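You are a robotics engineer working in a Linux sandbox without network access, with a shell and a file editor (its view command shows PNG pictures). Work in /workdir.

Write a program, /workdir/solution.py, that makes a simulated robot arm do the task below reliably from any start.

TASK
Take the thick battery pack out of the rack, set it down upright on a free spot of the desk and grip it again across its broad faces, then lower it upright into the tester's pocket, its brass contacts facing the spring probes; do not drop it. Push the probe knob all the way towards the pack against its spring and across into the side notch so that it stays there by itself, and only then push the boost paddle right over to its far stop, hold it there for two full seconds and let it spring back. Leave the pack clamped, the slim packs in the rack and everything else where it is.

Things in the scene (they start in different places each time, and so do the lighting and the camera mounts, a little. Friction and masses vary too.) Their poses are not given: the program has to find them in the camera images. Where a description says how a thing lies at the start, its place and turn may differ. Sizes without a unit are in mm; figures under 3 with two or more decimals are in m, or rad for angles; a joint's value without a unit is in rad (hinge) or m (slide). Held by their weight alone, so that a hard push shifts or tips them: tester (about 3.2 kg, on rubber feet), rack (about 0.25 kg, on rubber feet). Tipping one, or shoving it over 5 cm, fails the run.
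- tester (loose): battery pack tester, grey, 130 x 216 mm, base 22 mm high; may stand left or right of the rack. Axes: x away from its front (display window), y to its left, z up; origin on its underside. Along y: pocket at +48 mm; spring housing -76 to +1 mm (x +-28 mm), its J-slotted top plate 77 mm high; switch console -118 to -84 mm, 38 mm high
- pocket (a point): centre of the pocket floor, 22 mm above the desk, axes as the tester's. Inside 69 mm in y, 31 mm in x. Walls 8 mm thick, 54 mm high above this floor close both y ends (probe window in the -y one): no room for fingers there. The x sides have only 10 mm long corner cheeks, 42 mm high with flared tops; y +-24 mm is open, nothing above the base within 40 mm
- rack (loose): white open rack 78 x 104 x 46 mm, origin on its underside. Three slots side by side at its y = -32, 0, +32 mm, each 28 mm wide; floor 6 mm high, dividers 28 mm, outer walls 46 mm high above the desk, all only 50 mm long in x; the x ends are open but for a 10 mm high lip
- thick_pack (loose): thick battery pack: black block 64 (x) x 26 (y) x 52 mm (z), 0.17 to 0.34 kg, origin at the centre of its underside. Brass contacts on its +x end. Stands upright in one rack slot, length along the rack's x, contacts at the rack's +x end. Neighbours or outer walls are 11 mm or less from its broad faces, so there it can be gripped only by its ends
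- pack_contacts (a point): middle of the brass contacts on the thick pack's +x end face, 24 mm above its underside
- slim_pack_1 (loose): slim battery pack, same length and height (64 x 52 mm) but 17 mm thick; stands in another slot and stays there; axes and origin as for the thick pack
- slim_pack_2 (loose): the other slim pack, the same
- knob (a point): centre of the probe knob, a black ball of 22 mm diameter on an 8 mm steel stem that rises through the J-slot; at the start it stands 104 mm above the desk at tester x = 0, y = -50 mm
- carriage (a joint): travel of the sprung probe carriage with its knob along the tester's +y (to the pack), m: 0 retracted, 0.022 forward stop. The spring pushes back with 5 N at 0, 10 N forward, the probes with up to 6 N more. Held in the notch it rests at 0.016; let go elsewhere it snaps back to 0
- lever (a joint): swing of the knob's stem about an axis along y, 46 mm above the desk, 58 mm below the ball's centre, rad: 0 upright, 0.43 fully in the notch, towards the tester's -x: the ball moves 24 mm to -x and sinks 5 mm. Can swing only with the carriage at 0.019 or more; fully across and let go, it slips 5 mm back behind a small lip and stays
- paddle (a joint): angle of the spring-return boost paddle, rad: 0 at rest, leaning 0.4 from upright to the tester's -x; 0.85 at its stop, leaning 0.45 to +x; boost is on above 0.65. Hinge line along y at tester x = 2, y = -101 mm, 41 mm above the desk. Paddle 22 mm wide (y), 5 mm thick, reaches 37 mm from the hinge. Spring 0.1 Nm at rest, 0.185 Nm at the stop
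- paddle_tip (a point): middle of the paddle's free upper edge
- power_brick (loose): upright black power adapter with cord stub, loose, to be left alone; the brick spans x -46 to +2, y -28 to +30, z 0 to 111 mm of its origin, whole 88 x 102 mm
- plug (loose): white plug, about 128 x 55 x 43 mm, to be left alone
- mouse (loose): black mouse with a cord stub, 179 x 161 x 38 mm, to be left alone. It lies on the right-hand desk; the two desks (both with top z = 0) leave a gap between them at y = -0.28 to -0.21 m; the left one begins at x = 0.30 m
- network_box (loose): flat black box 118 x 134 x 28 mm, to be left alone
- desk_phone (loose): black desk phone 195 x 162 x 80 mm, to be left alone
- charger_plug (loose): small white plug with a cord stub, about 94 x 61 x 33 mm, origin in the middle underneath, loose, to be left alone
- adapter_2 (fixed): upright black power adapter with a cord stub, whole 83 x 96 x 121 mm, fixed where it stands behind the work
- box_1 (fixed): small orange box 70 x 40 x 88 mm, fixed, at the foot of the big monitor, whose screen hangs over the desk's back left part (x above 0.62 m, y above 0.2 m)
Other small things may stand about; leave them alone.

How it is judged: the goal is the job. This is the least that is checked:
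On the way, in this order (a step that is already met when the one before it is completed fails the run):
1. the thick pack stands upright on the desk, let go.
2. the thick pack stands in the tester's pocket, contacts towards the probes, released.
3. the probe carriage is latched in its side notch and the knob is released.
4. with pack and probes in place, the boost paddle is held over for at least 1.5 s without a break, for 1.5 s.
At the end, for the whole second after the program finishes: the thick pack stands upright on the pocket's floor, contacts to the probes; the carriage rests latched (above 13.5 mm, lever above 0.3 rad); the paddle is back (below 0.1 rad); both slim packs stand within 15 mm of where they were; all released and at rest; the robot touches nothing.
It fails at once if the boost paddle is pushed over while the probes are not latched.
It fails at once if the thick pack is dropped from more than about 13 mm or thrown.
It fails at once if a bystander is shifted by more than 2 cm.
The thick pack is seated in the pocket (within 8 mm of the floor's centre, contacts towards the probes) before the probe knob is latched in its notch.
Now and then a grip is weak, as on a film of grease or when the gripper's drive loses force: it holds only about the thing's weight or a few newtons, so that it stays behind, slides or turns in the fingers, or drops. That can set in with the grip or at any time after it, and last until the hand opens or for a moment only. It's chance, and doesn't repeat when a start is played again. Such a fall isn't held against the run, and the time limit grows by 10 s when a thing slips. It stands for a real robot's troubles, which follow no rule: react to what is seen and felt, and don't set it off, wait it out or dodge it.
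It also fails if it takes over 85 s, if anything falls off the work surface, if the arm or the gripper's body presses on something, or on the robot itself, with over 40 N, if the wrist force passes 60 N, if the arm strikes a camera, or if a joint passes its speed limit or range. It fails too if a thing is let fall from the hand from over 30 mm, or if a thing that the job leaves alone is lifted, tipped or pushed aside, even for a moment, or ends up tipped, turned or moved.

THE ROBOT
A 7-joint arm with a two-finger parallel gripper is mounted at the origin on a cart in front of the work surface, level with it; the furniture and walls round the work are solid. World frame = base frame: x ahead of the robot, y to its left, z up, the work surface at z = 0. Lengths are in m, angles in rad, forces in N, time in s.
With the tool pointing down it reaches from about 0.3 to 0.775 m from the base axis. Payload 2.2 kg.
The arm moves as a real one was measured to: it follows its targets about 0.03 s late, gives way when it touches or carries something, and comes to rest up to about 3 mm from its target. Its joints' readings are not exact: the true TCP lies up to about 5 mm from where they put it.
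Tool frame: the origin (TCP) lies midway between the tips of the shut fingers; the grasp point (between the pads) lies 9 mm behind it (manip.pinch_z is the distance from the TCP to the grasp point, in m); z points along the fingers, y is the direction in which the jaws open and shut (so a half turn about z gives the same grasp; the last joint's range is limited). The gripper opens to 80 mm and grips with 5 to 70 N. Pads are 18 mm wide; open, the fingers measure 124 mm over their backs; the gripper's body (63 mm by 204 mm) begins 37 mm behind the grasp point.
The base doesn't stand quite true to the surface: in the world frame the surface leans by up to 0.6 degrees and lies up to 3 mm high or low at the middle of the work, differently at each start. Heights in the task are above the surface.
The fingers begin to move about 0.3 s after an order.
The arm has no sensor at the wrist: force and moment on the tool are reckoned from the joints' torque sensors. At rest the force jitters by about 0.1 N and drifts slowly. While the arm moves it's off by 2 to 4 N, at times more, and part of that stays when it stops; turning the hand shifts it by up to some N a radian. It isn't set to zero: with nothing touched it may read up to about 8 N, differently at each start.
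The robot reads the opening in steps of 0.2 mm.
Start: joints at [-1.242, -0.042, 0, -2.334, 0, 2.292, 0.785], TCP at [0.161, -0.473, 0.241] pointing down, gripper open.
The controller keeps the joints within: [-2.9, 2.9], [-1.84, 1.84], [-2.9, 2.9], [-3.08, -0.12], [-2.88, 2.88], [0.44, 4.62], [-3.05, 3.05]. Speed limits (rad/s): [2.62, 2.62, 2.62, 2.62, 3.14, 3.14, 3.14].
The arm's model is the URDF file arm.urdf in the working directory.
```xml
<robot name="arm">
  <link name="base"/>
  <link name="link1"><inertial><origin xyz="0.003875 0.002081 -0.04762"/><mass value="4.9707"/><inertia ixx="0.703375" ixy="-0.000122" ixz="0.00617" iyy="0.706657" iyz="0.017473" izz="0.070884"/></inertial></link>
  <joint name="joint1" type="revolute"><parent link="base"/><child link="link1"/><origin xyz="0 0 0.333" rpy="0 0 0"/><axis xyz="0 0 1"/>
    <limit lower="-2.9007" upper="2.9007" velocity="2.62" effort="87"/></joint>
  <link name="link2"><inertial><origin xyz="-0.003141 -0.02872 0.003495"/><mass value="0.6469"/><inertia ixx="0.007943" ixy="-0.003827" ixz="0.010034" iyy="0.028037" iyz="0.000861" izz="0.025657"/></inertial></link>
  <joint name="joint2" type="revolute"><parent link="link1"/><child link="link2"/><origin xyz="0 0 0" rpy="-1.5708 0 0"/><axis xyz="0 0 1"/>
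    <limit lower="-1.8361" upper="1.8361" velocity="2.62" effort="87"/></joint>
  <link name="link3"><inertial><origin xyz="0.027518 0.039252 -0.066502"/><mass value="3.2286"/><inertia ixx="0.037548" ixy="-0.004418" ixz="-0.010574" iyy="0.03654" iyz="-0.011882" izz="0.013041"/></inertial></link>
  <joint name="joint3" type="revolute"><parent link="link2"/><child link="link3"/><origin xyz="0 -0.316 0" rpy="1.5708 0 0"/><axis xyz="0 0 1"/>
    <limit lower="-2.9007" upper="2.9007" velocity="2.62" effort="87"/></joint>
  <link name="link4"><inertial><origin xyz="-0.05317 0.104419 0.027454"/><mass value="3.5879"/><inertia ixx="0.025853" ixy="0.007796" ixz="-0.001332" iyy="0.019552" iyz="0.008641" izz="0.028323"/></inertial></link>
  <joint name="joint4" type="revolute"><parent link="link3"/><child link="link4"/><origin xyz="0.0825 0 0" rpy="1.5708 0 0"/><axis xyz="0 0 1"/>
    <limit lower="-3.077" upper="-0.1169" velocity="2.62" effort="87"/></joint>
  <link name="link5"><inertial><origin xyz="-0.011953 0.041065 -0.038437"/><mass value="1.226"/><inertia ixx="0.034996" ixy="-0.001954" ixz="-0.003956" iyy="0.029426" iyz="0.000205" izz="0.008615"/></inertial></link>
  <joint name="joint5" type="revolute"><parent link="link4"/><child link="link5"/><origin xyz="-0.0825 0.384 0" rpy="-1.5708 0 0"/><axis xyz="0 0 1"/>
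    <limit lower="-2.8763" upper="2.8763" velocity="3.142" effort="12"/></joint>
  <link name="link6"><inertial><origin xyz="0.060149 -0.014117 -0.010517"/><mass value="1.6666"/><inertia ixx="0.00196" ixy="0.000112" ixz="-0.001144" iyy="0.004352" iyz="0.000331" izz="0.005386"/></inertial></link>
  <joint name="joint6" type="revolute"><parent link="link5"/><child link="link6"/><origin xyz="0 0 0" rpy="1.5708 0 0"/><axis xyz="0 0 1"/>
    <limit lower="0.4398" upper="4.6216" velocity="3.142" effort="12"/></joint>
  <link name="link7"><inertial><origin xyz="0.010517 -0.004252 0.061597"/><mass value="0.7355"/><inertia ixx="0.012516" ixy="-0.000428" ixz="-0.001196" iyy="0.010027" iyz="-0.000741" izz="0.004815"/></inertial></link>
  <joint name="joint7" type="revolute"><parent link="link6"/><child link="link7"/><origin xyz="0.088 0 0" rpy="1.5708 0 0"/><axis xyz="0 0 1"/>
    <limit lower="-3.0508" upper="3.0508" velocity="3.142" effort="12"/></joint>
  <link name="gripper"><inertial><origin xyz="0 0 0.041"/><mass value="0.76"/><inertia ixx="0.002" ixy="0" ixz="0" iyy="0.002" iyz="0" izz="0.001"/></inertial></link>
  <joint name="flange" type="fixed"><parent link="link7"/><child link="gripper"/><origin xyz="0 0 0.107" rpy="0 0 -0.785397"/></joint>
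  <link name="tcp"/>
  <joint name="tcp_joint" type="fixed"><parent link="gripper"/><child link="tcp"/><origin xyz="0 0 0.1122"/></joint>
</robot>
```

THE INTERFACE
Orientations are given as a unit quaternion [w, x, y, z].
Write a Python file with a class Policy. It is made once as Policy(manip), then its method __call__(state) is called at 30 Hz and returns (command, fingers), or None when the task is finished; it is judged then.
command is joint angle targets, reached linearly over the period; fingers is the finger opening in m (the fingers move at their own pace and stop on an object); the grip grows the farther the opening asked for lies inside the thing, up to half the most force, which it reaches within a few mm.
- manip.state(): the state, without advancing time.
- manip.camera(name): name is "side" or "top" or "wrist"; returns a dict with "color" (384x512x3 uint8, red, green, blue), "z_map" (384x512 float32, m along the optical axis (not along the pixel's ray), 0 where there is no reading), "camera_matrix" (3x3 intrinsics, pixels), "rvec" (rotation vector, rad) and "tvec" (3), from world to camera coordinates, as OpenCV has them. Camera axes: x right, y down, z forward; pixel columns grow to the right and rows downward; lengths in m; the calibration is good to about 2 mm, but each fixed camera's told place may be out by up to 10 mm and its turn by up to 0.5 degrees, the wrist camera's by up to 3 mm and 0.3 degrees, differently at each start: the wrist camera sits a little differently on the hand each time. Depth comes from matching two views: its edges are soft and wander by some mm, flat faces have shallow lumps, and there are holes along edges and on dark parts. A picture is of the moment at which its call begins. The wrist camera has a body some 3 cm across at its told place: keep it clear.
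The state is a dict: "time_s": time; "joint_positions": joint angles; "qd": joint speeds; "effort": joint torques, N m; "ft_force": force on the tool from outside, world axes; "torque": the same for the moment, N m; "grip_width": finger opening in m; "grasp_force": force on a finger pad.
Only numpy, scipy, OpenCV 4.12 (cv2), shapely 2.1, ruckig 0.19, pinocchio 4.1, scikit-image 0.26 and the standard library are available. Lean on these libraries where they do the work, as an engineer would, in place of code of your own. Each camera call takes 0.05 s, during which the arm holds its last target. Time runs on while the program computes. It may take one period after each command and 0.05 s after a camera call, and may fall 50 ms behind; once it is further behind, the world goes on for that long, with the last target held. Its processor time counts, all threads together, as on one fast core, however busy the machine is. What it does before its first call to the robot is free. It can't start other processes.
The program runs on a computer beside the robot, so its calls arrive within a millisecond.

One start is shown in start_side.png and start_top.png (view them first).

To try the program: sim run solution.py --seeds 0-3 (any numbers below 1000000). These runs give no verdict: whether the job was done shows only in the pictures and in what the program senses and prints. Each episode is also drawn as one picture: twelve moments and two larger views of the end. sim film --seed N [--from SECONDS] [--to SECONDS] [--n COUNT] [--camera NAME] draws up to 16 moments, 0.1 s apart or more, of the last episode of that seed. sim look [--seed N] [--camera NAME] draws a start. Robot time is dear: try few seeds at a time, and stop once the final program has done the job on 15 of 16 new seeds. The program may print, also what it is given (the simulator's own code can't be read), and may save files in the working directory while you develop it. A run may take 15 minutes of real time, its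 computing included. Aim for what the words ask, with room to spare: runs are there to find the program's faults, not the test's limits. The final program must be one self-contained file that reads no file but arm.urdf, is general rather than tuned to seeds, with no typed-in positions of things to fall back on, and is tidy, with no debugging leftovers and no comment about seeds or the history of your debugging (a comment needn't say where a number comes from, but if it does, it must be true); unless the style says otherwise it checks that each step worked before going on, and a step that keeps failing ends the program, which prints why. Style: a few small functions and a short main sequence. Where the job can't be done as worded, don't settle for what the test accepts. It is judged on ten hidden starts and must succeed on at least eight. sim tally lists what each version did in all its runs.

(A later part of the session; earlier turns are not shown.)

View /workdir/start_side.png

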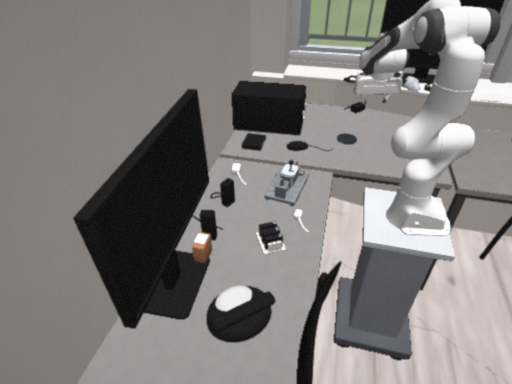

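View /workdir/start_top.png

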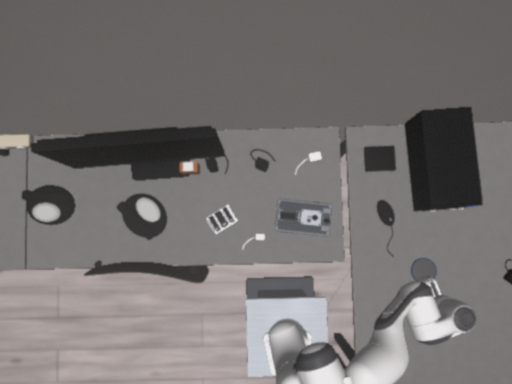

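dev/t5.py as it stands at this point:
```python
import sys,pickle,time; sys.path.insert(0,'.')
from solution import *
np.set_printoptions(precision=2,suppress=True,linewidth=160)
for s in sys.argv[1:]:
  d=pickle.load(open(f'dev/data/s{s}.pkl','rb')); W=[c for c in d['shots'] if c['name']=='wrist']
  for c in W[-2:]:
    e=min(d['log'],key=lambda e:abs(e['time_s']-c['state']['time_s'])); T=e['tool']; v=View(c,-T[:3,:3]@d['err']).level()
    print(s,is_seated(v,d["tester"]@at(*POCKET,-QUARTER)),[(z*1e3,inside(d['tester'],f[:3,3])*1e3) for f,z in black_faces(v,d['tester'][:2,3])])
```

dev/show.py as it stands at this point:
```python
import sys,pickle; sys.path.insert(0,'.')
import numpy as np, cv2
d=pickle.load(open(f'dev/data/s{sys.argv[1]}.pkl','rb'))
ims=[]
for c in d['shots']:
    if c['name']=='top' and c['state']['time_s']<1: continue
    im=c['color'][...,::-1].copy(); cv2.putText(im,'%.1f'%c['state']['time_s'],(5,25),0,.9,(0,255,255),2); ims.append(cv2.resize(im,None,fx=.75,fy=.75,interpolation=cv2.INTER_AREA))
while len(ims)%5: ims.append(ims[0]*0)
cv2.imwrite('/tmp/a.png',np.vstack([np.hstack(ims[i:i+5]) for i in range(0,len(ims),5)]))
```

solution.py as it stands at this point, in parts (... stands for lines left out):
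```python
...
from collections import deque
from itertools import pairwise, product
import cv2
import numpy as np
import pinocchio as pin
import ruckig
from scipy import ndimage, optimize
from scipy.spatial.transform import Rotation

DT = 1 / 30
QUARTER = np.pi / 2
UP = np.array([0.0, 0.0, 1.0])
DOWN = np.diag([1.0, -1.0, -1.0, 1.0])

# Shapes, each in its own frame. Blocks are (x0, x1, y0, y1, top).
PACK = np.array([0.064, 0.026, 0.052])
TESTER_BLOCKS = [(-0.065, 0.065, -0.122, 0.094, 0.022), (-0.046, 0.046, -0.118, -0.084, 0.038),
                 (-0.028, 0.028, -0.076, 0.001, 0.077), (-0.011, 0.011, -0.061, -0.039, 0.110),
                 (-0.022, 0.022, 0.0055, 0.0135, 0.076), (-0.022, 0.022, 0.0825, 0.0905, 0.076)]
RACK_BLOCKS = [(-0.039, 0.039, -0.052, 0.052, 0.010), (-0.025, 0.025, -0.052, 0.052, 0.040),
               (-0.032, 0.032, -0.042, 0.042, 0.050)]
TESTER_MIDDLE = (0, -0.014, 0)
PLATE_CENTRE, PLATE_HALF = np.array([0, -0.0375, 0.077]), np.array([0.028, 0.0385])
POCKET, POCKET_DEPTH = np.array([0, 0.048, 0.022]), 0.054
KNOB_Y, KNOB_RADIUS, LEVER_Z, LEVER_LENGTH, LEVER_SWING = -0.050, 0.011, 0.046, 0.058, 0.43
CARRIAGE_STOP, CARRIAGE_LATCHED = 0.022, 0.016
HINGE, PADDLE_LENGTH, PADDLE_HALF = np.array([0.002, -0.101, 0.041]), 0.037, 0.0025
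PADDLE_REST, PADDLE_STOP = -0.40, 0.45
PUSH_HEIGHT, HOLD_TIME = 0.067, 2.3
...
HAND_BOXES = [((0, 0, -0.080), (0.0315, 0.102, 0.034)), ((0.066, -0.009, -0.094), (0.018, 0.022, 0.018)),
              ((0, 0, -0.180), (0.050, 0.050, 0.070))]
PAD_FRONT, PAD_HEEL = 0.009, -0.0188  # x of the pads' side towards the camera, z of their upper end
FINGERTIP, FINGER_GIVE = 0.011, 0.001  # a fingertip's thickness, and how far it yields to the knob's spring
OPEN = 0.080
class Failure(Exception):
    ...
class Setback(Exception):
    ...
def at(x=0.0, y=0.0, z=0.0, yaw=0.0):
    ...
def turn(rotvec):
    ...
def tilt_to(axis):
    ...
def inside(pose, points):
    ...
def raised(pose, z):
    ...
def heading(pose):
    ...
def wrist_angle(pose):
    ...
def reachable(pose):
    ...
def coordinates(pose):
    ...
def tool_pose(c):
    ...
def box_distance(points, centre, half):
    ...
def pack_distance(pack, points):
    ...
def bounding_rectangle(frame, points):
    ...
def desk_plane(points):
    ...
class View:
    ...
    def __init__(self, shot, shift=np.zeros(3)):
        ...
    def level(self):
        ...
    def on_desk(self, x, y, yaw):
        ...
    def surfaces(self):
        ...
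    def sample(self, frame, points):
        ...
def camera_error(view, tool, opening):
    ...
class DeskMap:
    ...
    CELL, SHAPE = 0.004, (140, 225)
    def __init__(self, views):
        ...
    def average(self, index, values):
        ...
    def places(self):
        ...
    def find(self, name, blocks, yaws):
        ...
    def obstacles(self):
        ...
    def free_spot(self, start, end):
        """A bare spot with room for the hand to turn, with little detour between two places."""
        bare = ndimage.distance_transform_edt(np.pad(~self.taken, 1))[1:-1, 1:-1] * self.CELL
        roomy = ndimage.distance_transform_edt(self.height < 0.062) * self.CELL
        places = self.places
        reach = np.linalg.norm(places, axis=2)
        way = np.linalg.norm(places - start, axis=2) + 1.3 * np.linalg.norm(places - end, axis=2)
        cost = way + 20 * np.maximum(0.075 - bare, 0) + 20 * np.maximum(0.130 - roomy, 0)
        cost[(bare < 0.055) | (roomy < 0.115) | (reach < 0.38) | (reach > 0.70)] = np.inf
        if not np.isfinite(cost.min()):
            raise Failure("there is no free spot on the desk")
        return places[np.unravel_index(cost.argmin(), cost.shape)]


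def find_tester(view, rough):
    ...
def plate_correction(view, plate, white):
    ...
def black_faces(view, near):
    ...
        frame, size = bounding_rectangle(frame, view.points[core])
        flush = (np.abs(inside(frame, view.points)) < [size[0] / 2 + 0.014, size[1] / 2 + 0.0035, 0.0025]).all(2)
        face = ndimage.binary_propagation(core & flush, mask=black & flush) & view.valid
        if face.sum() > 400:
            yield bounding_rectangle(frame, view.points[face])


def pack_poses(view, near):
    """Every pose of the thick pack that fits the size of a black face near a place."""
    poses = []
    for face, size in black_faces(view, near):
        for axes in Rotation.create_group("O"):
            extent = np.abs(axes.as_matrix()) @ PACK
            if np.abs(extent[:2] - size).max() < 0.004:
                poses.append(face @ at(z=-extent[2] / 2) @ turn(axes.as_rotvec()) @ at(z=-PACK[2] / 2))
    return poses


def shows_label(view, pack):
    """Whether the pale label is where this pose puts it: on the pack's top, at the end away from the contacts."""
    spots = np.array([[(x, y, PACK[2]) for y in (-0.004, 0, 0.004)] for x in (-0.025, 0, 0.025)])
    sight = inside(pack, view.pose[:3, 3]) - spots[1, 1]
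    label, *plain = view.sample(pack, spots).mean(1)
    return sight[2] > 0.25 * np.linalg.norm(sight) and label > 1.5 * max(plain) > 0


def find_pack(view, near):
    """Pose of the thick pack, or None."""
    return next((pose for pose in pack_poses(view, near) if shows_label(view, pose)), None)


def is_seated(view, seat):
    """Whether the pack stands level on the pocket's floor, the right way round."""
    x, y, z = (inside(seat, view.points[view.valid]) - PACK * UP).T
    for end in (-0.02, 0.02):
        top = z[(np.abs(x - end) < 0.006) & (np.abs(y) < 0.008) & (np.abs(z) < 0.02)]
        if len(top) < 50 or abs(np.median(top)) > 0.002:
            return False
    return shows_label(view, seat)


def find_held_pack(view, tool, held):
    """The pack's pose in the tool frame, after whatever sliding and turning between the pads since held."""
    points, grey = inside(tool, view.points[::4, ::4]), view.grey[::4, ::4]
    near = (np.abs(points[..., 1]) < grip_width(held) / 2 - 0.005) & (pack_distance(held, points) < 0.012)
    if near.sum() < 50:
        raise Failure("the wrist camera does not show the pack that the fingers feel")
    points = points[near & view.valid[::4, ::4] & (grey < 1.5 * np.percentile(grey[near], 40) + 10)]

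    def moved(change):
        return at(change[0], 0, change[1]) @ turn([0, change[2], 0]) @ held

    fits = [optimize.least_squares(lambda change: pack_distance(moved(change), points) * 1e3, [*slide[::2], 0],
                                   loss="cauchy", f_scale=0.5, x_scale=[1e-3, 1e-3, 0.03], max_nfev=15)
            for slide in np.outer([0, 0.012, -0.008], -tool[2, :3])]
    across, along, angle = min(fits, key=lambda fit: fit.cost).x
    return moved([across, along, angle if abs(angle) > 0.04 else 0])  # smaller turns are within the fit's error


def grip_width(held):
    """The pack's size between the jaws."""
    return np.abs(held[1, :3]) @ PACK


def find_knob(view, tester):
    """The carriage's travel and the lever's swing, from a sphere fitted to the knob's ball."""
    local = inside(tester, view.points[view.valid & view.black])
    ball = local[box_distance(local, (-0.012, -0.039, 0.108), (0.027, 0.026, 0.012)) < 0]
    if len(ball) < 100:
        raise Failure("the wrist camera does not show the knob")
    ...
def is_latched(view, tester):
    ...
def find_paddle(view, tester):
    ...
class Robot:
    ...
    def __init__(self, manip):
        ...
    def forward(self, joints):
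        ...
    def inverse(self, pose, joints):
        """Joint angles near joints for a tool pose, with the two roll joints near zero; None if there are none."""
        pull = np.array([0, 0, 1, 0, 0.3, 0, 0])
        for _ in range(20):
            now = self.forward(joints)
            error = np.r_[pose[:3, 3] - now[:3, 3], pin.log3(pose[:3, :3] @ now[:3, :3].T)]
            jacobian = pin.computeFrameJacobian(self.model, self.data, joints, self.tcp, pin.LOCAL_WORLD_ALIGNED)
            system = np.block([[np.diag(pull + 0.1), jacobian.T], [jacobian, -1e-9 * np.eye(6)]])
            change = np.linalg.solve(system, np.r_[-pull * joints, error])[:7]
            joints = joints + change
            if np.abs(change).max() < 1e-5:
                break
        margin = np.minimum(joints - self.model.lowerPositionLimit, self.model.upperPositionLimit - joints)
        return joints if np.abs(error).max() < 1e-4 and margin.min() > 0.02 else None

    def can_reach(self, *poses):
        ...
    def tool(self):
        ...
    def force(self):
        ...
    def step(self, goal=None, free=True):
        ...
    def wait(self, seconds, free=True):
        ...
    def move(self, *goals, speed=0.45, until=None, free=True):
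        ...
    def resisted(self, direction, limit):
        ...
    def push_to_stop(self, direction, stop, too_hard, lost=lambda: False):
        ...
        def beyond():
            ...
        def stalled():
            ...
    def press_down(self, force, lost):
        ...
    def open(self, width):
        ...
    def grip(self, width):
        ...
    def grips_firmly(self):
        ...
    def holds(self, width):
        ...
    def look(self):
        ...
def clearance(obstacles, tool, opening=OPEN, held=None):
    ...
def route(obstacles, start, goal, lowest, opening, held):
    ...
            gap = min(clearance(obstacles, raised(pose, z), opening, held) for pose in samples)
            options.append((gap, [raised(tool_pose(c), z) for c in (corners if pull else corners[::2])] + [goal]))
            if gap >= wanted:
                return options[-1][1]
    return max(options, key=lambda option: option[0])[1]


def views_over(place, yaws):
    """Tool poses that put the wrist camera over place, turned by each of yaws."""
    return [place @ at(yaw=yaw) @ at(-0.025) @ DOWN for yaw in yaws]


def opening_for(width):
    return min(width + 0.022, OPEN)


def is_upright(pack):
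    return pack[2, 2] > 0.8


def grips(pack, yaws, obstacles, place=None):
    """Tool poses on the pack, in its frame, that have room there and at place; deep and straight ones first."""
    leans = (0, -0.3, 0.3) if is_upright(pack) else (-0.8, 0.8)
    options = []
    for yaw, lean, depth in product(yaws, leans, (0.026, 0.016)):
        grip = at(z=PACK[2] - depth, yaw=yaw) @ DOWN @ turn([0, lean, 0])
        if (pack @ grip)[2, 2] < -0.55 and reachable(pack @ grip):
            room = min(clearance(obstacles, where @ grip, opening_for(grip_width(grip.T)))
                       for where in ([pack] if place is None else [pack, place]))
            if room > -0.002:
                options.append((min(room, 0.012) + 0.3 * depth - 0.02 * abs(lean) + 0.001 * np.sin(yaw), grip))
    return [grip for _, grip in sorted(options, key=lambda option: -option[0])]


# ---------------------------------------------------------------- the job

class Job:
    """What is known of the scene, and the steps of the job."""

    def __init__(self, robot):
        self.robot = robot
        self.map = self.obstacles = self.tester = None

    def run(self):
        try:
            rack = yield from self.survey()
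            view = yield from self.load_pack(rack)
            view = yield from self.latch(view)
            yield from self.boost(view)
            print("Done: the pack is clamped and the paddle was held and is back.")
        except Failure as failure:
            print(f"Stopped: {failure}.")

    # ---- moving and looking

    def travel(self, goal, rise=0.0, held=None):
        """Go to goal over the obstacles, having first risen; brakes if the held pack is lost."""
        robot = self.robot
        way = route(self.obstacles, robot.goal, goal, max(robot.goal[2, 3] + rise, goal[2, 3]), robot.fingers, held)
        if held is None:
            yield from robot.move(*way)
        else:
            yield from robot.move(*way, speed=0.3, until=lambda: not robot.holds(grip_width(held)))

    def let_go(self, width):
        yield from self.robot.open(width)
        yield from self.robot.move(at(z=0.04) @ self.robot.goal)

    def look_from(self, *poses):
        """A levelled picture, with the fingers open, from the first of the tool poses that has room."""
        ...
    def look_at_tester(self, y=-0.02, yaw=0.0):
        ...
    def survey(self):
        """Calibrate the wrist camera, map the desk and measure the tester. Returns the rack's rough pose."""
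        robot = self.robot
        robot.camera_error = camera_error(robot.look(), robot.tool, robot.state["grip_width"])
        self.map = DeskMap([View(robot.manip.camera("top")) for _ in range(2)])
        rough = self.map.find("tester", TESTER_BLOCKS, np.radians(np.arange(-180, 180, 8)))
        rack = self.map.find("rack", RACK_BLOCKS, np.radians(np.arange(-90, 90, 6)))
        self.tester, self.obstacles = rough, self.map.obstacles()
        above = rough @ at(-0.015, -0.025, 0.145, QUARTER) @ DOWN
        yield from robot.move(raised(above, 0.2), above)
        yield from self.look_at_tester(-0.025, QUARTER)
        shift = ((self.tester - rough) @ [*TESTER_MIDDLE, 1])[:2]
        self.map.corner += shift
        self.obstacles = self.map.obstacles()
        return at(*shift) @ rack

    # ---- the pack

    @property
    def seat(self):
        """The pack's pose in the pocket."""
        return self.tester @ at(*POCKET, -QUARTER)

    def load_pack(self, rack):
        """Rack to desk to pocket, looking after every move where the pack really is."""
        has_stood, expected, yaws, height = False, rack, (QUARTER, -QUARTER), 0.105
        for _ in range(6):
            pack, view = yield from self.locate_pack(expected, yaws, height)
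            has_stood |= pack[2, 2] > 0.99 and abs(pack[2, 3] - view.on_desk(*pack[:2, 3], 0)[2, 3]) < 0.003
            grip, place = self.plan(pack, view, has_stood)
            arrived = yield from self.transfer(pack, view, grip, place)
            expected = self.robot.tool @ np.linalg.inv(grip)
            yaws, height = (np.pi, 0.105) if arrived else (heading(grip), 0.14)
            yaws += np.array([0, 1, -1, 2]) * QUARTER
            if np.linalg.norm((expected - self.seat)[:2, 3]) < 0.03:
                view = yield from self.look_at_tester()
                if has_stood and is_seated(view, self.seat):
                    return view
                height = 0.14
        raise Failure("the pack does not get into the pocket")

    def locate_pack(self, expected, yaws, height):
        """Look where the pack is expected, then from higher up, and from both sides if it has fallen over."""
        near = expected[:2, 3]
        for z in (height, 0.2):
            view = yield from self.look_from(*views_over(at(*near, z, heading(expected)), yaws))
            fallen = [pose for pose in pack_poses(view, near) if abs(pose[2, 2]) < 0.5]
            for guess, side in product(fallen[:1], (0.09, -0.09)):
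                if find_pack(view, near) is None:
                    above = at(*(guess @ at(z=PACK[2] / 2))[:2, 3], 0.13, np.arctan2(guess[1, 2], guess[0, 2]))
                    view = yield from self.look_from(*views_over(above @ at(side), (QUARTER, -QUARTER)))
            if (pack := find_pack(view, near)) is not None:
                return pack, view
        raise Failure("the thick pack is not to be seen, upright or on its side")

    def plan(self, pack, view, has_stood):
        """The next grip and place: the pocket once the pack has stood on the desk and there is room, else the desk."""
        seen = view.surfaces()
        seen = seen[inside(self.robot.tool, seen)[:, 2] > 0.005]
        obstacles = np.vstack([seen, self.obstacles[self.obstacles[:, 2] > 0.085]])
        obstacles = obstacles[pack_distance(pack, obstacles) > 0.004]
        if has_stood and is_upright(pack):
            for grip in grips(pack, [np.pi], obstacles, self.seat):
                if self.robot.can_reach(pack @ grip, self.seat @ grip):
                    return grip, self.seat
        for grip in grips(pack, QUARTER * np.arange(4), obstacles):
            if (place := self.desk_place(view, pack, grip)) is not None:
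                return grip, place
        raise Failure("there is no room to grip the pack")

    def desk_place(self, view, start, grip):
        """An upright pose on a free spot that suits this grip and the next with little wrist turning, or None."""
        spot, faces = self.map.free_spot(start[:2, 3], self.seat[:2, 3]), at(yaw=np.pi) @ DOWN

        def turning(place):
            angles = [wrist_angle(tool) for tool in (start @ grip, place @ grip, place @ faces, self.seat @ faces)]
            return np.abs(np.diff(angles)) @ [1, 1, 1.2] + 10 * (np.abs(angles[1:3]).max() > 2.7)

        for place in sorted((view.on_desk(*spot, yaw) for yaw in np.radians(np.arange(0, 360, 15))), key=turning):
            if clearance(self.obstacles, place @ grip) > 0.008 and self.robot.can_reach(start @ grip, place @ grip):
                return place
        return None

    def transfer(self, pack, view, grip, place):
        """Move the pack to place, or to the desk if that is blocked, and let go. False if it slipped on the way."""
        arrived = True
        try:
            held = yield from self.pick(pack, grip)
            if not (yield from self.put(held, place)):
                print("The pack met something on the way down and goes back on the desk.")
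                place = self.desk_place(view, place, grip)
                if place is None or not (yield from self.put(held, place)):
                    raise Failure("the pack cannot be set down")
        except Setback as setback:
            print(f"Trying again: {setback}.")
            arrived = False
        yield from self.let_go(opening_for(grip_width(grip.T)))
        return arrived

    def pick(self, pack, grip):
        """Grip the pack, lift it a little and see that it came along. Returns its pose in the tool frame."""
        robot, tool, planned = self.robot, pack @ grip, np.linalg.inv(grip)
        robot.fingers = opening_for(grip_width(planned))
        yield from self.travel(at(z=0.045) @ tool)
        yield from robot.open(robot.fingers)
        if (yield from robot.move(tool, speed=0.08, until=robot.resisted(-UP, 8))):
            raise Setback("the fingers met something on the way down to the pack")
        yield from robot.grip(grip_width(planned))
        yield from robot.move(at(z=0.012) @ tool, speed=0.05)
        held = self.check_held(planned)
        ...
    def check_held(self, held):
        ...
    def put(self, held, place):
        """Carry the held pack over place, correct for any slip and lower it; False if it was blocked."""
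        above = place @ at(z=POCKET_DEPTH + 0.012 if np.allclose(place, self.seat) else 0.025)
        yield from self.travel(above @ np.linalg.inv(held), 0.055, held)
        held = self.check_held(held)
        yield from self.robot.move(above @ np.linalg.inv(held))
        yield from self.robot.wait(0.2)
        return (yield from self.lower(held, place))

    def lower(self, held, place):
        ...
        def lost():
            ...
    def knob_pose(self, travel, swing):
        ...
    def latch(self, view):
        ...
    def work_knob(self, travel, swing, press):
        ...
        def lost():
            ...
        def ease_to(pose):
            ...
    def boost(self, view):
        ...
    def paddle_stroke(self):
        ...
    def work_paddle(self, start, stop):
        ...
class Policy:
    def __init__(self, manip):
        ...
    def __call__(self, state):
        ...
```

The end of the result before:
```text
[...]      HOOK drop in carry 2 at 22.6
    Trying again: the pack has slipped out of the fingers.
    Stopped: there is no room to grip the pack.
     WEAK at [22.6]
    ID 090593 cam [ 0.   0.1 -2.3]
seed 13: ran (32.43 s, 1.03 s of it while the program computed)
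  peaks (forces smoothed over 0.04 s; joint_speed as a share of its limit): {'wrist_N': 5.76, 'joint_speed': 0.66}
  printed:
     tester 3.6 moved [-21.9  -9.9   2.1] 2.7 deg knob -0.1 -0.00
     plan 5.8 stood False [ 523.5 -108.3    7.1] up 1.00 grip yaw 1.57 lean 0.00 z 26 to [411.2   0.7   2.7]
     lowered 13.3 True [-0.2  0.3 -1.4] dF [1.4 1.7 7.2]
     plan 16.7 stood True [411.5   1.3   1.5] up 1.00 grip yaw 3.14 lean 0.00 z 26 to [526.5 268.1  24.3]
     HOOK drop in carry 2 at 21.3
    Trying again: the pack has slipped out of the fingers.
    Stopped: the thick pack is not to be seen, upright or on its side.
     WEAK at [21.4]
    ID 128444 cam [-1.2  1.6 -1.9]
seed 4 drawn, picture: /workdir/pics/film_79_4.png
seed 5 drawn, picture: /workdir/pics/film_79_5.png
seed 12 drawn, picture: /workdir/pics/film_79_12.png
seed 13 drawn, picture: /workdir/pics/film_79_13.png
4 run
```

```bash
cd /workdir; cat > dev/last.py <<'E'
import sys,pickle; import numpy as np, cv2
rows=[]
t0=float(sys.argv[1])
for s in sys.argv[2:]:
    d=pickle.load(open(f'dev/data/s{s}.pkl','rb')); ims=[]
    for c in [c for c in d['shots'] if c['name']=='wrist' and c['state']['time_s']>t0][:4]:
        im=c['color'][...,::-1].copy(); cv2.putText(im,s+': %.1f'%c['state']['time_s'],(5,25),0,.9,(0,255,255),2); ims.append(im)
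    while len(ims)<4: ims.append(ims[0]*0)
    rows.append(np.hstack(ims))
cv2.imwrite('/tmp/a.png',np.vstack(rows))
E
python dev/last.py 20.7 4 5 12 13
```

View /tmp/a.png

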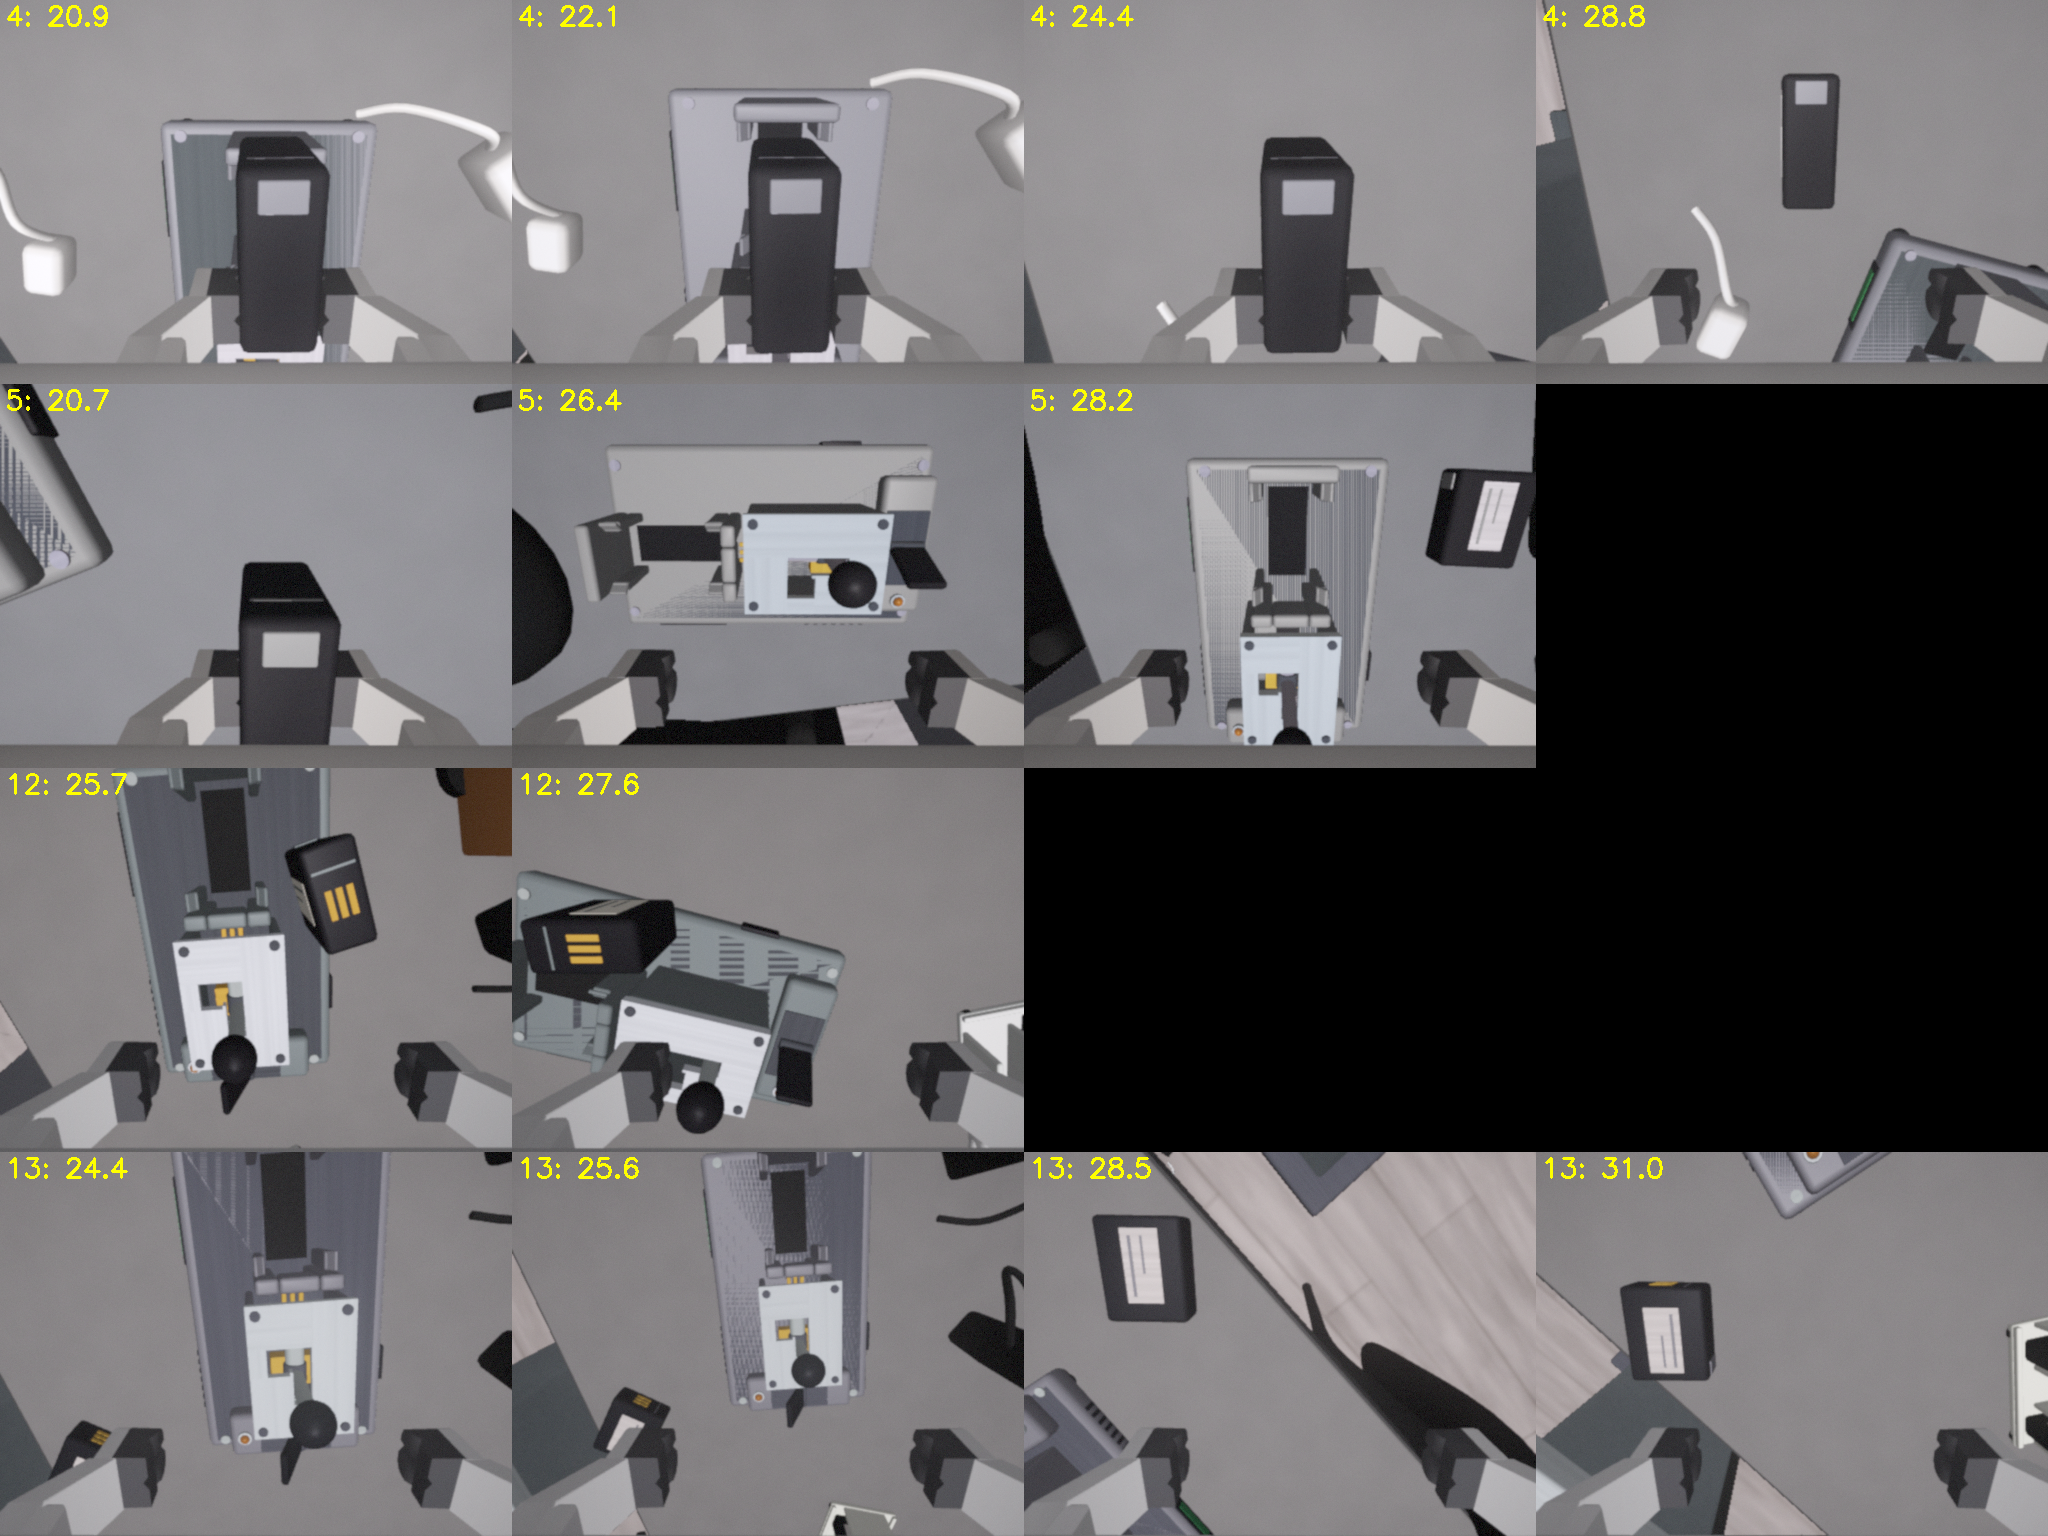

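```bash
cd /workdir; python - <<'E'
s=open('solution.py').read()
def rep(a,b):
    global s
    assert s.count(a)==1,(s.count(a),a)
    s=s.replace(a,b)
def between(a,b,new):
    global s
    i=s.index(a); j=s.index(b,i); s=s[:i]+new+s[j:]
rep("PACK = np.array([0.064, 0.026, 0.052])\n","PACK = np.array([0.064, 0.026, 0.052])\nCUBE_TURNS = [np.pad(m, (0, 1)) + np.diag([0, 0, 0, 1]) for m in Rotation.create_group(\"O\").as_matrix().round()]\n")
between("def pack_poses","def shows_label",'''def pack_poses(view, near):
    """Every pose of the thick pack that fits the size of a black face near a place."""
    poses = []
    for (face, size), axes in product(black_faces(view, near), CUBE_TURNS):
        extent = np.abs(axes[:3, :3]) @ PACK
        if np.abs(extent[:2] - size).max() < 0.004:
            poses.append(face @ at(z=-extent[2] / 2) @ axes @ at(z=-PACK[2] / 2))
    return poses


''')
between("def find_pack(view, near)","def is_seated",'')
between("def find_held_pack","def grip_width",'''def find_held_pack(view, tool, held):
    """The pack's pose in the tool frame, after whatever sliding and turning between the pads since held."""
    points, grey = inside(tool, view.points[::4, ::4]), view.grey[::4, ::4]
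    between = view.valid[::4, ::4] & (np.abs(points[..., 1]) < grip_width(held) / 2 - 0.005) & (points[..., 2] > -0.042)
    near = between & (pack_distance(held, points) < 0.022)
    if near.sum() < 50:
        raise Failure("the wrist camera does not show the pack that the fingers feel")
    points = points[near & (grey < 1.5 * np.percentile(grey[near], 30) + 10)]

    def moved(change):
        return at(change[0], 0, change[1]) @ turn([0, change[2], 0]) @ held

    def misfit(change):
        distance = pack_distance(moved(change), points)
        return np.r_[distance, 0.1 * change[:2]] * 1e3

    starts = [*np.outer([0, 0.012, -0.008], -tool[2, ::2][:2]), (0.012, 0.006), (-0.012, 0.006)]
    fits = [optimize.least_squares(misfit, [*start, 0], loss="cauchy", f_scale=0.5, x_scale=[1e-3, 1e-3, 0.03],
                                   max_nfev=15) for start in starts]
    across, along, angle = min(fits, key=lambda fit: fit.cost).x
    return moved([across, along, angle if abs(angle) > 0.04 else 0])  # smaller turns are within the fit's error


''')
between("def is_upright","# ---------------------------------------------------------------- the job",'''def is_upright(pack):
    return pack[2, 2] > 0.8


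def footing(pack):
    """In the pack's frame: the middle of whichever face is lowest (z up), and the pack's height above it."""
    axes = np.eye(4) if is_upright(pack) else max(CUBE_TURNS, key=lambda axes: (pack @ axes)[2, 2])
    height = np.abs(axes[:3, 2]) @ PACK
    return at(z=PACK[2] / 2) @ axes @ at(z=-height / 2), height


def grips_from_above(pack, yaws=QUARTER * np.array([1, -1, 2, 0])):
    """Tool poses in the pack's frame, the straight and deep ones first."""
    foot, height = footing(pack)
    return [foot @ at(z=max(height - depth, 0.010), yaw=yaw) @ DOWN @ turn([0, lean, 0])
            for lean, depth, yaw in product((0, -0.3, 0.3), (0.026, 0.016), yaws)]


def righting_grips(pack):
    """Tool poses in a fallen pack's frame that lean halfway, so that they point down before and after it is stood up."""
    grips = [at(z=z, yaw=yaw) @ DOWN @ turn([0, lean, 0])
             for z, yaw, lean in product((0.026, 0.034), QUARTER * np.arange(4), (-0.8, 0.8))]
    return [grip for grip in grips if (pack @ grip)[2, 2] < -0.55]


def with_room(grips, obstacles, *packs):
    """The grips that have room with the pack at each of these poses; tight ones last."""
    rooms = [min(0.008, *(clearance(obstacles, pack @ grip, opening_for(grip_width(grip.T))) for pack in packs))
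             if reachable(packs[0] @ grip) else -1 for grip in grips]
    return [grips[i] for i in np.argsort(np.negative(rooms), kind="stable") if rooms[i] > -0.002]


''')
between("    def travel(self","    def let_go",'''    def travel(self, goal, rise=0.0, held=None, until=None):
        """Go to goal over the obstacles, rising first; True if until() stopped it."""
        robot = self.robot
        way = route(self.obstacles, robot.goal, goal, max(robot.goal[2, 3] + rise, goal[2, 3]), robot.fingers, held)
        return (yield from robot.move(*way, speed=0.45 if held is None else 0.3, until=until))

''')
between("    def load_pack","    def transfer",'''    def load_pack(self, rack):
        """Rack to desk to pocket, looking after every move where the pack really is."""
        pack, view = yield from self.locate_pack(rack, QUARTER, 0.105)
        has_stood = False
        for _ in range(6):
            has_stood |= pack[2, 2] > 0.99 and abs(pack[2, 3] - view.on_desk(*pack[:2, 3], 0)[2, 3]) < 0.003
            grip, place = self.plan(pack, view, has_stood)
            placed = yield from self.transfer(pack, view, grip, place)
            pack = self.robot.tool @ np.linalg.inv(grip)
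            if np.linalg.norm((pack - self.seat)[:2, 3]) < 0.015:
                view = yield from self.look_at_tester()
                if has_stood and is_seated(view, self.seat):
                    return view
                placed = None
            if placed is not None and is_upright(placed):
                pack, view = yield from self.locate_pack(placed, np.pi, 0.105)
            else:
                pack, view = yield from self.locate_pack(pack, heading(self.robot.goal) - heading(pack), 0.14, placed)
        raise Failure("the pack does not get into the pocket")

    def locate_pack(self, expected, yaw, height, laid=None):
        """Look where the pack is expected, else from higher up; for a fallen one, look for its top from both sides."""
        place = at(*expected[:2, 3], 0, heading(expected) + yaw)
        wide = [views_over(raised(place, 0.2) @ at(x, y)) for x, y in ((0.03, 0), (-0.09, 0), (0.03, 0.1), (0.03, -0.1))]
        sides, poses = [1, -1, 1], views_over(raised(place, height))
        while True:
            view = yield from self.look_from(*poses)
            guesses = pack_poses(view, place[:2, 3])
            for pack in guesses:
                if shows_label(view, pack) or (laid is not None and np.trace(laid[:3, :3].T @ pack[:3, :3]) > 2.8):
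                    return pack, view
            fallen = [pack for pack in guesses if abs(pack[2, 2]) < 0.5]
            if fallen and sides:
                middle = (fallen[0] @ at(z=PACK[2] / 2))[:3, 3]
                axis = max((pack[:3, 2] for pack in fallen), key=lambda axis: axis @ (middle - view.pose[:3, 3]))
                axis = axis if len(sides) < 3 else -axis
                sides.pop()
                poses = views_over(at(*middle[:2], 0.13, np.arctan2(axis[1], axis[0])) @ at(0.11, yaw=QUARTER), (0, 2))
            elif wide:
                poses = wide.pop(0)
            else:
                raise Failure("the thick pack is not to be seen, upright or on its side")

    def plan(self, pack, view, has_stood):
        """The next grip and place: the pocket if it is time for that, else upright on the desk, else on it as it lies."""
        seen = view.surfaces()
        seen = seen[inside(self.robot.tool, seen)[:, 2] > 0.005]
        obstacles = np.vstack([seen, self.obstacles[self.obstacles[:, 2] > 0.085]])
        obstacles = obstacles[pack_distance(pack, obstacles) > 0.005]
        if has_stood and is_upright(pack):
            for grip in with_room(grips_from_above(pack, [np.pi]), obstacles, pack, self.seat):
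                if self.robot.can_reach(pack @ grip, self.seat @ grip):
                    return grip, self.seat
        ways = [] if is_upright(pack) else [(righting_grips(pack), np.eye(4))]
        for grips, foot in ways + [(grips_from_above(pack), footing(pack)[0])]:
            for grip in with_room(grips, obstacles, pack):
                if (place := self.desk_place(view, pack, grip, foot)) is not None:
                    return grip, place
        raise Failure("there is no room to grip the pack")

    def desk_place(self, view, start, grip, foot=np.eye(4)):
        """A pose on a free spot, resting on foot, that suits this grip and the next with little turning; or None."""
        if not self.robot.can_reach(start @ grip):
            return None
        spot, faces = self.map.free_spot(start[:2, 3], self.seat[:2, 3]), at(yaw=np.pi) @ DOWN
        places = [view.on_desk(*spot, yaw) @ np.linalg.inv(foot) for yaw in np.radians(np.arange(0, 360, 15))]

        def turning(place):
            then = [place @ faces, self.seat @ faces] if is_upright(place) else []
            angles = [wrist_angle(tool) for tool in (start @ grip, place @ grip, *then)]
            return np.abs(np.diff(angles)).sum() + 10 * (np.abs(angles[1:3]).max() > 2.7)

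        def can_be_righted(place):
            return any(self.robot.can_reach(place @ g) for g in with_room(righting_grips(place), self.obstacles, place))

        for place in sorted(places, key=turning):
            if (clearance(self.obstacles, place @ grip) > 0.008 and self.robot.can_reach(start @ grip, place @ grip)
                    and (is_upright(place) or can_be_righted(place))):
                return place
        return None

''')
rep('''and let go. False if it slipped on the way."""
        arrived = True
''','''and let go. Returns where; None if it slipped."""
''')
rep('''            arrived = False
''','''            place = None
''')
rep("        return arrived\n","        return place\n")
rep('''        above = place @ at(z=POCKET_DEPTH + 0.012 if np.allclose(place, self.seat) else 0.025)
        yield from self.travel(above @ np.linalg.inv(held), 0.055, held)
        held = self.check_held(held)
        yield from self.robot.move(above @ np.linalg.inv(held))
        yield from self.robot.wait(0.2)
''','''        robot = self.robot
        above = place @ at(z=POCKET_DEPTH + 0.012) if np.allclose(place, self.seat) else at(z=0.025) @ place
        # A failing grip brakes the arm, so that the pack falls straight if it does fall.
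        if (yield from self.travel(above @ np.linalg.inv(held), 0.055, held, lambda: not robot.grips_firmly)):
            held = self.check_held(held)
            yield from self.travel(above @ np.linalg.inv(held), 0, held, lambda: not robot.holds(grip_width(held)))
        held = self.check_held(held)
        yield from robot.move(above @ np.linalg.inv(held))
        yield from robot.wait(0.2)
''')
rep('''def views_over(place, yaws):
    """Tool poses that put the wrist camera over place, turned by each of yaws."""
    return [place @ at(yaw=yaw) @ at(-0.025) @ DOWN for yaw in yaws]''','''def views_over(place, quarters=(0, 2, 1, -1)):
    """Tool poses that put the wrist camera over place, after each of these quarter turns."""
    return [place @ at(yaw=quarter * QUARTER) @ at(-0.025) @ DOWN for quarter in quarters]''')
rep('''        return joints if np.abs(error).max() < 1e-4 and margin.min() > 0.02 else None''','''        wrist_height = self.data.oMi[6].translation[2]
        return joints if np.abs(error).max() < 1e-4 and margin.min() > 0.02 and wrist_height > 0.12 else None''')
open('solution.py','w').write(s)
E
cat > dev/t7.py <<'E'
import sys,pickle,time; sys.path.insert(0,'.')
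from solution import *
np.set_printoptions(precision=2,suppress=True,linewidth=160)
class M:
    pinch_z=.0088
    def state(s): return d['log'][0]
def view(c):
    e=min(d['log'],key=lambda e:abs(e['time_s']-c['state']['time_s'])); T=e['tool']; return View(c,-T[:3,:3]@d['err']),T,e
for s in (4,6,7,8,9,10,11,26):
  d=pickle.load(open(f'dev/data/s{s}.pkl','rb')); W=[c for c in d['shots'] if c['name']=='wrist' and c['state']['grasp_force']>5]
  for c in W:
    v,T,e=view(c); yaw=QUARTER if e['grip_width']>.05 else np.pi
    h=np.linalg.inv(at(z=.026,yaw=yaw)@DOWN@turn([0,-.3*(s==26 and yaw<2),0])); t=time.process_time(); o=find_held_pack(v,T,h); print(s,round(e['time_s'],1),(o-h)[:3,3]*1e3,round(o[0,2],3),round(time.process_time()-t,3))
for s in (5,12,13):
  d=pickle.load(open(f'dev/data/s{s}.pkl','rb')); W=[c for c in d['shots'] if c['name']=='wrist']
  r=Robot(M()); j=Job(r); j.map=DeskMap([View(c) for c in d['shots'] if c['name']=='top'][:2]); j.obstacles=j.map.obstacles(); j.tester=W[-1]['tester']
  for c in W[-4:]:
    v,T,e=view(c); r.state=e; r.goal=e['goal']; r.joints=np.array(e['joint_positions']); v.level(); G=pack_poses(v,T[:2,3]); P=[p for p in G if shows_label(v,p)]
    print(s,round(e['time_s'],1),len(G),len(P),[z*1e3 for f,z in black_faces(v,T[:2,3])])
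    for p in P:
      t=time.process_time()
      try: g,pl=j.plan(p,v,True); print('   ',p[:3,3],p[:3,2],'tool z',(p@g)[:3,2],(pl@g)[:3,2],pl[:3,3],pl[:3,2],time.process_time()-t)
      except Failure as f: print(f,time.process_time()-t)
E
OMP_NUM_THREADS=1 python dev/t7.py
```

```text
4 8.5 [-0.97  0.   -0.06] 0.0 0.036
4 11.2 [-0.96  0.   -0.05] 0.0 0.034
4 19.1 [-0.79  0.    0.06] 0.0 0.025
4 20.9 [13.91  0.   11.26] 0.0 0.03
4 22.1 [13.65  0.   11.36] 0.0 0.029
4 24.4 [13.85  0.   11.22] 0.0 0.03
4 32.0 [-0.68  0.   -0.31] 0.0 0.024
4 33.7 [-0.65  0.   -0.27] 0.0 0.025
6 9.1 [-1.07  0.   -0.13] 0.0 0.033
6 11.5 [-1.26  0.   -0.15] 0.0 0.035
6 19.5 [-0.42  0.    0.06] 0.0 0.024
6 21.3 [-0.41  0.    0.05] 0.0 0.025
7 9.1 [-0.02  0.    0.34] 0.0 0.036
7 12.2 [-0.09  0.    0.3 ] 0.0 0.029
7 20.3 [-0.68  0.    0.05] 0.0 0.023
7 23.1 [-0.73  0.    0.05] 0.0 0.023
8 9.2 [-1.49  0.    0.13] 0.0 0.038
8 11.6 [-1.42  0.    0.05] 0.0 0.038
8 19.6 [-0.3   0.    0.02] 0.0 0.022
8 21.4 [-0.34  0.   -0.04] 0.0 0.023
9 9.6 [0.47 0.   0.32] 0.0 0.043
9 12.8 [0.45 0.   0.36] 0.0 0.038
9 21.0 [-1.23  0.   -0.09] 0.0 0.027
9 23.2 [-1.21  0.   -0.06] 0.0 0.027
10 9.3 [-0.97  0.   14.52] 0.0 0.04
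10 15.9 [-1.22  0.    0.09] 0.0 0.033
10 18.4 [-1.26  0.    0.05] 0.0 0.032
10 26.3 [-0.18  0.    0.11] 0.0 0.02
10 28.2 [-0.16  0.    0.05] 0.0 0.021
11 8.5 [-1.67  0.    0.55] 0.0 0.038
11 10.9 [-1.66  0.    0.52] 0.0 0.041
11 18.9 [-0.84  0.    0.29] 0.0 0.025
11 20.6 [-0.86  0.    0.32] 0.0 0.026
26 9.2 [-15.51   0.    -0.6 ] 0.29 0.046
26 11.6 [-15.51   0.    -0.6 ] 0.29 0.046
26 19.5 [-0.03  0.    0.01] 0.0 0.022
26 21.3 [-0.02  0.    0.11] 0.0 0.02
5 17.6 4 1 [array([63.08, 24.99])]
    [0.54 0.2  0.  ] [ 0.01 -0.01  1.  ] tool z [-0.01  0.01 -1.  ] [-0.01  0.01 -1.  ] [0.46 0.43 0.03] [ 0.01 -0.01  1.  ] 0.04387613700000026
5 20.7 0 0 [array([29.77,  5.28]), array([39.89, 25.38])]
5 26.4 0 0 [array([57.13, 25.22]), array([15.43, 15.41]), array([57.22, 10.8 ])]
5 28.2 4 1 [array([62.64, 52.42]), array([59.65, 25.6 ])]
    [0.62 0.41 0.01] [-0.98  0.2   0.01] tool z [-0.01  0.01 -1.  ] [-0.01  0.01 -1.  ] [0.58 0.19 0.01] [-0.97  0.26  0.01] 0.25959509000000036
12 17.4 4 1 [array([62.8 , 24.88]), array([64.05, 16.21]), array([62.34, 16.5 ])]
    [ 0.57 -0.01  0.  ] [ 0. -0.  1.] tool z [-0.  0. -1.] [-0. -0. -1.] [0.5  0.39 0.02] [0. 0. 1.] 0.03784966499999998
12 20.5 0 0 [array([44.06, 25.48])]
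12 25.7 8 0 [array([61.39, 27.25]), array([50.93, 25.58]), array([14.99, 14.8 ])]
12 27.6 4 1 [array([51.81, 25.37]), array([49.58, 21.93]), array([15.43, 15.16])]
    [0.54 0.38 0.06] [ 0.04 -1.   -0.  ] tool z [-0.  0. -1.] [-0.  0. -1.] [0.59 0.02 0.03] [-0.5  -0.87 -0.  ] 0.186212292
13 24.4 4 0 [array([60.41, 26.79]), array([15.56, 14.88])]
13 25.6 0 0 [array([59.87, 26.12]), array([48.87, 45.19])]
13 28.5 4 0 [array([62.45, 51.92])]
13 31.0 4 0 [array([62.56, 51.75])]
```

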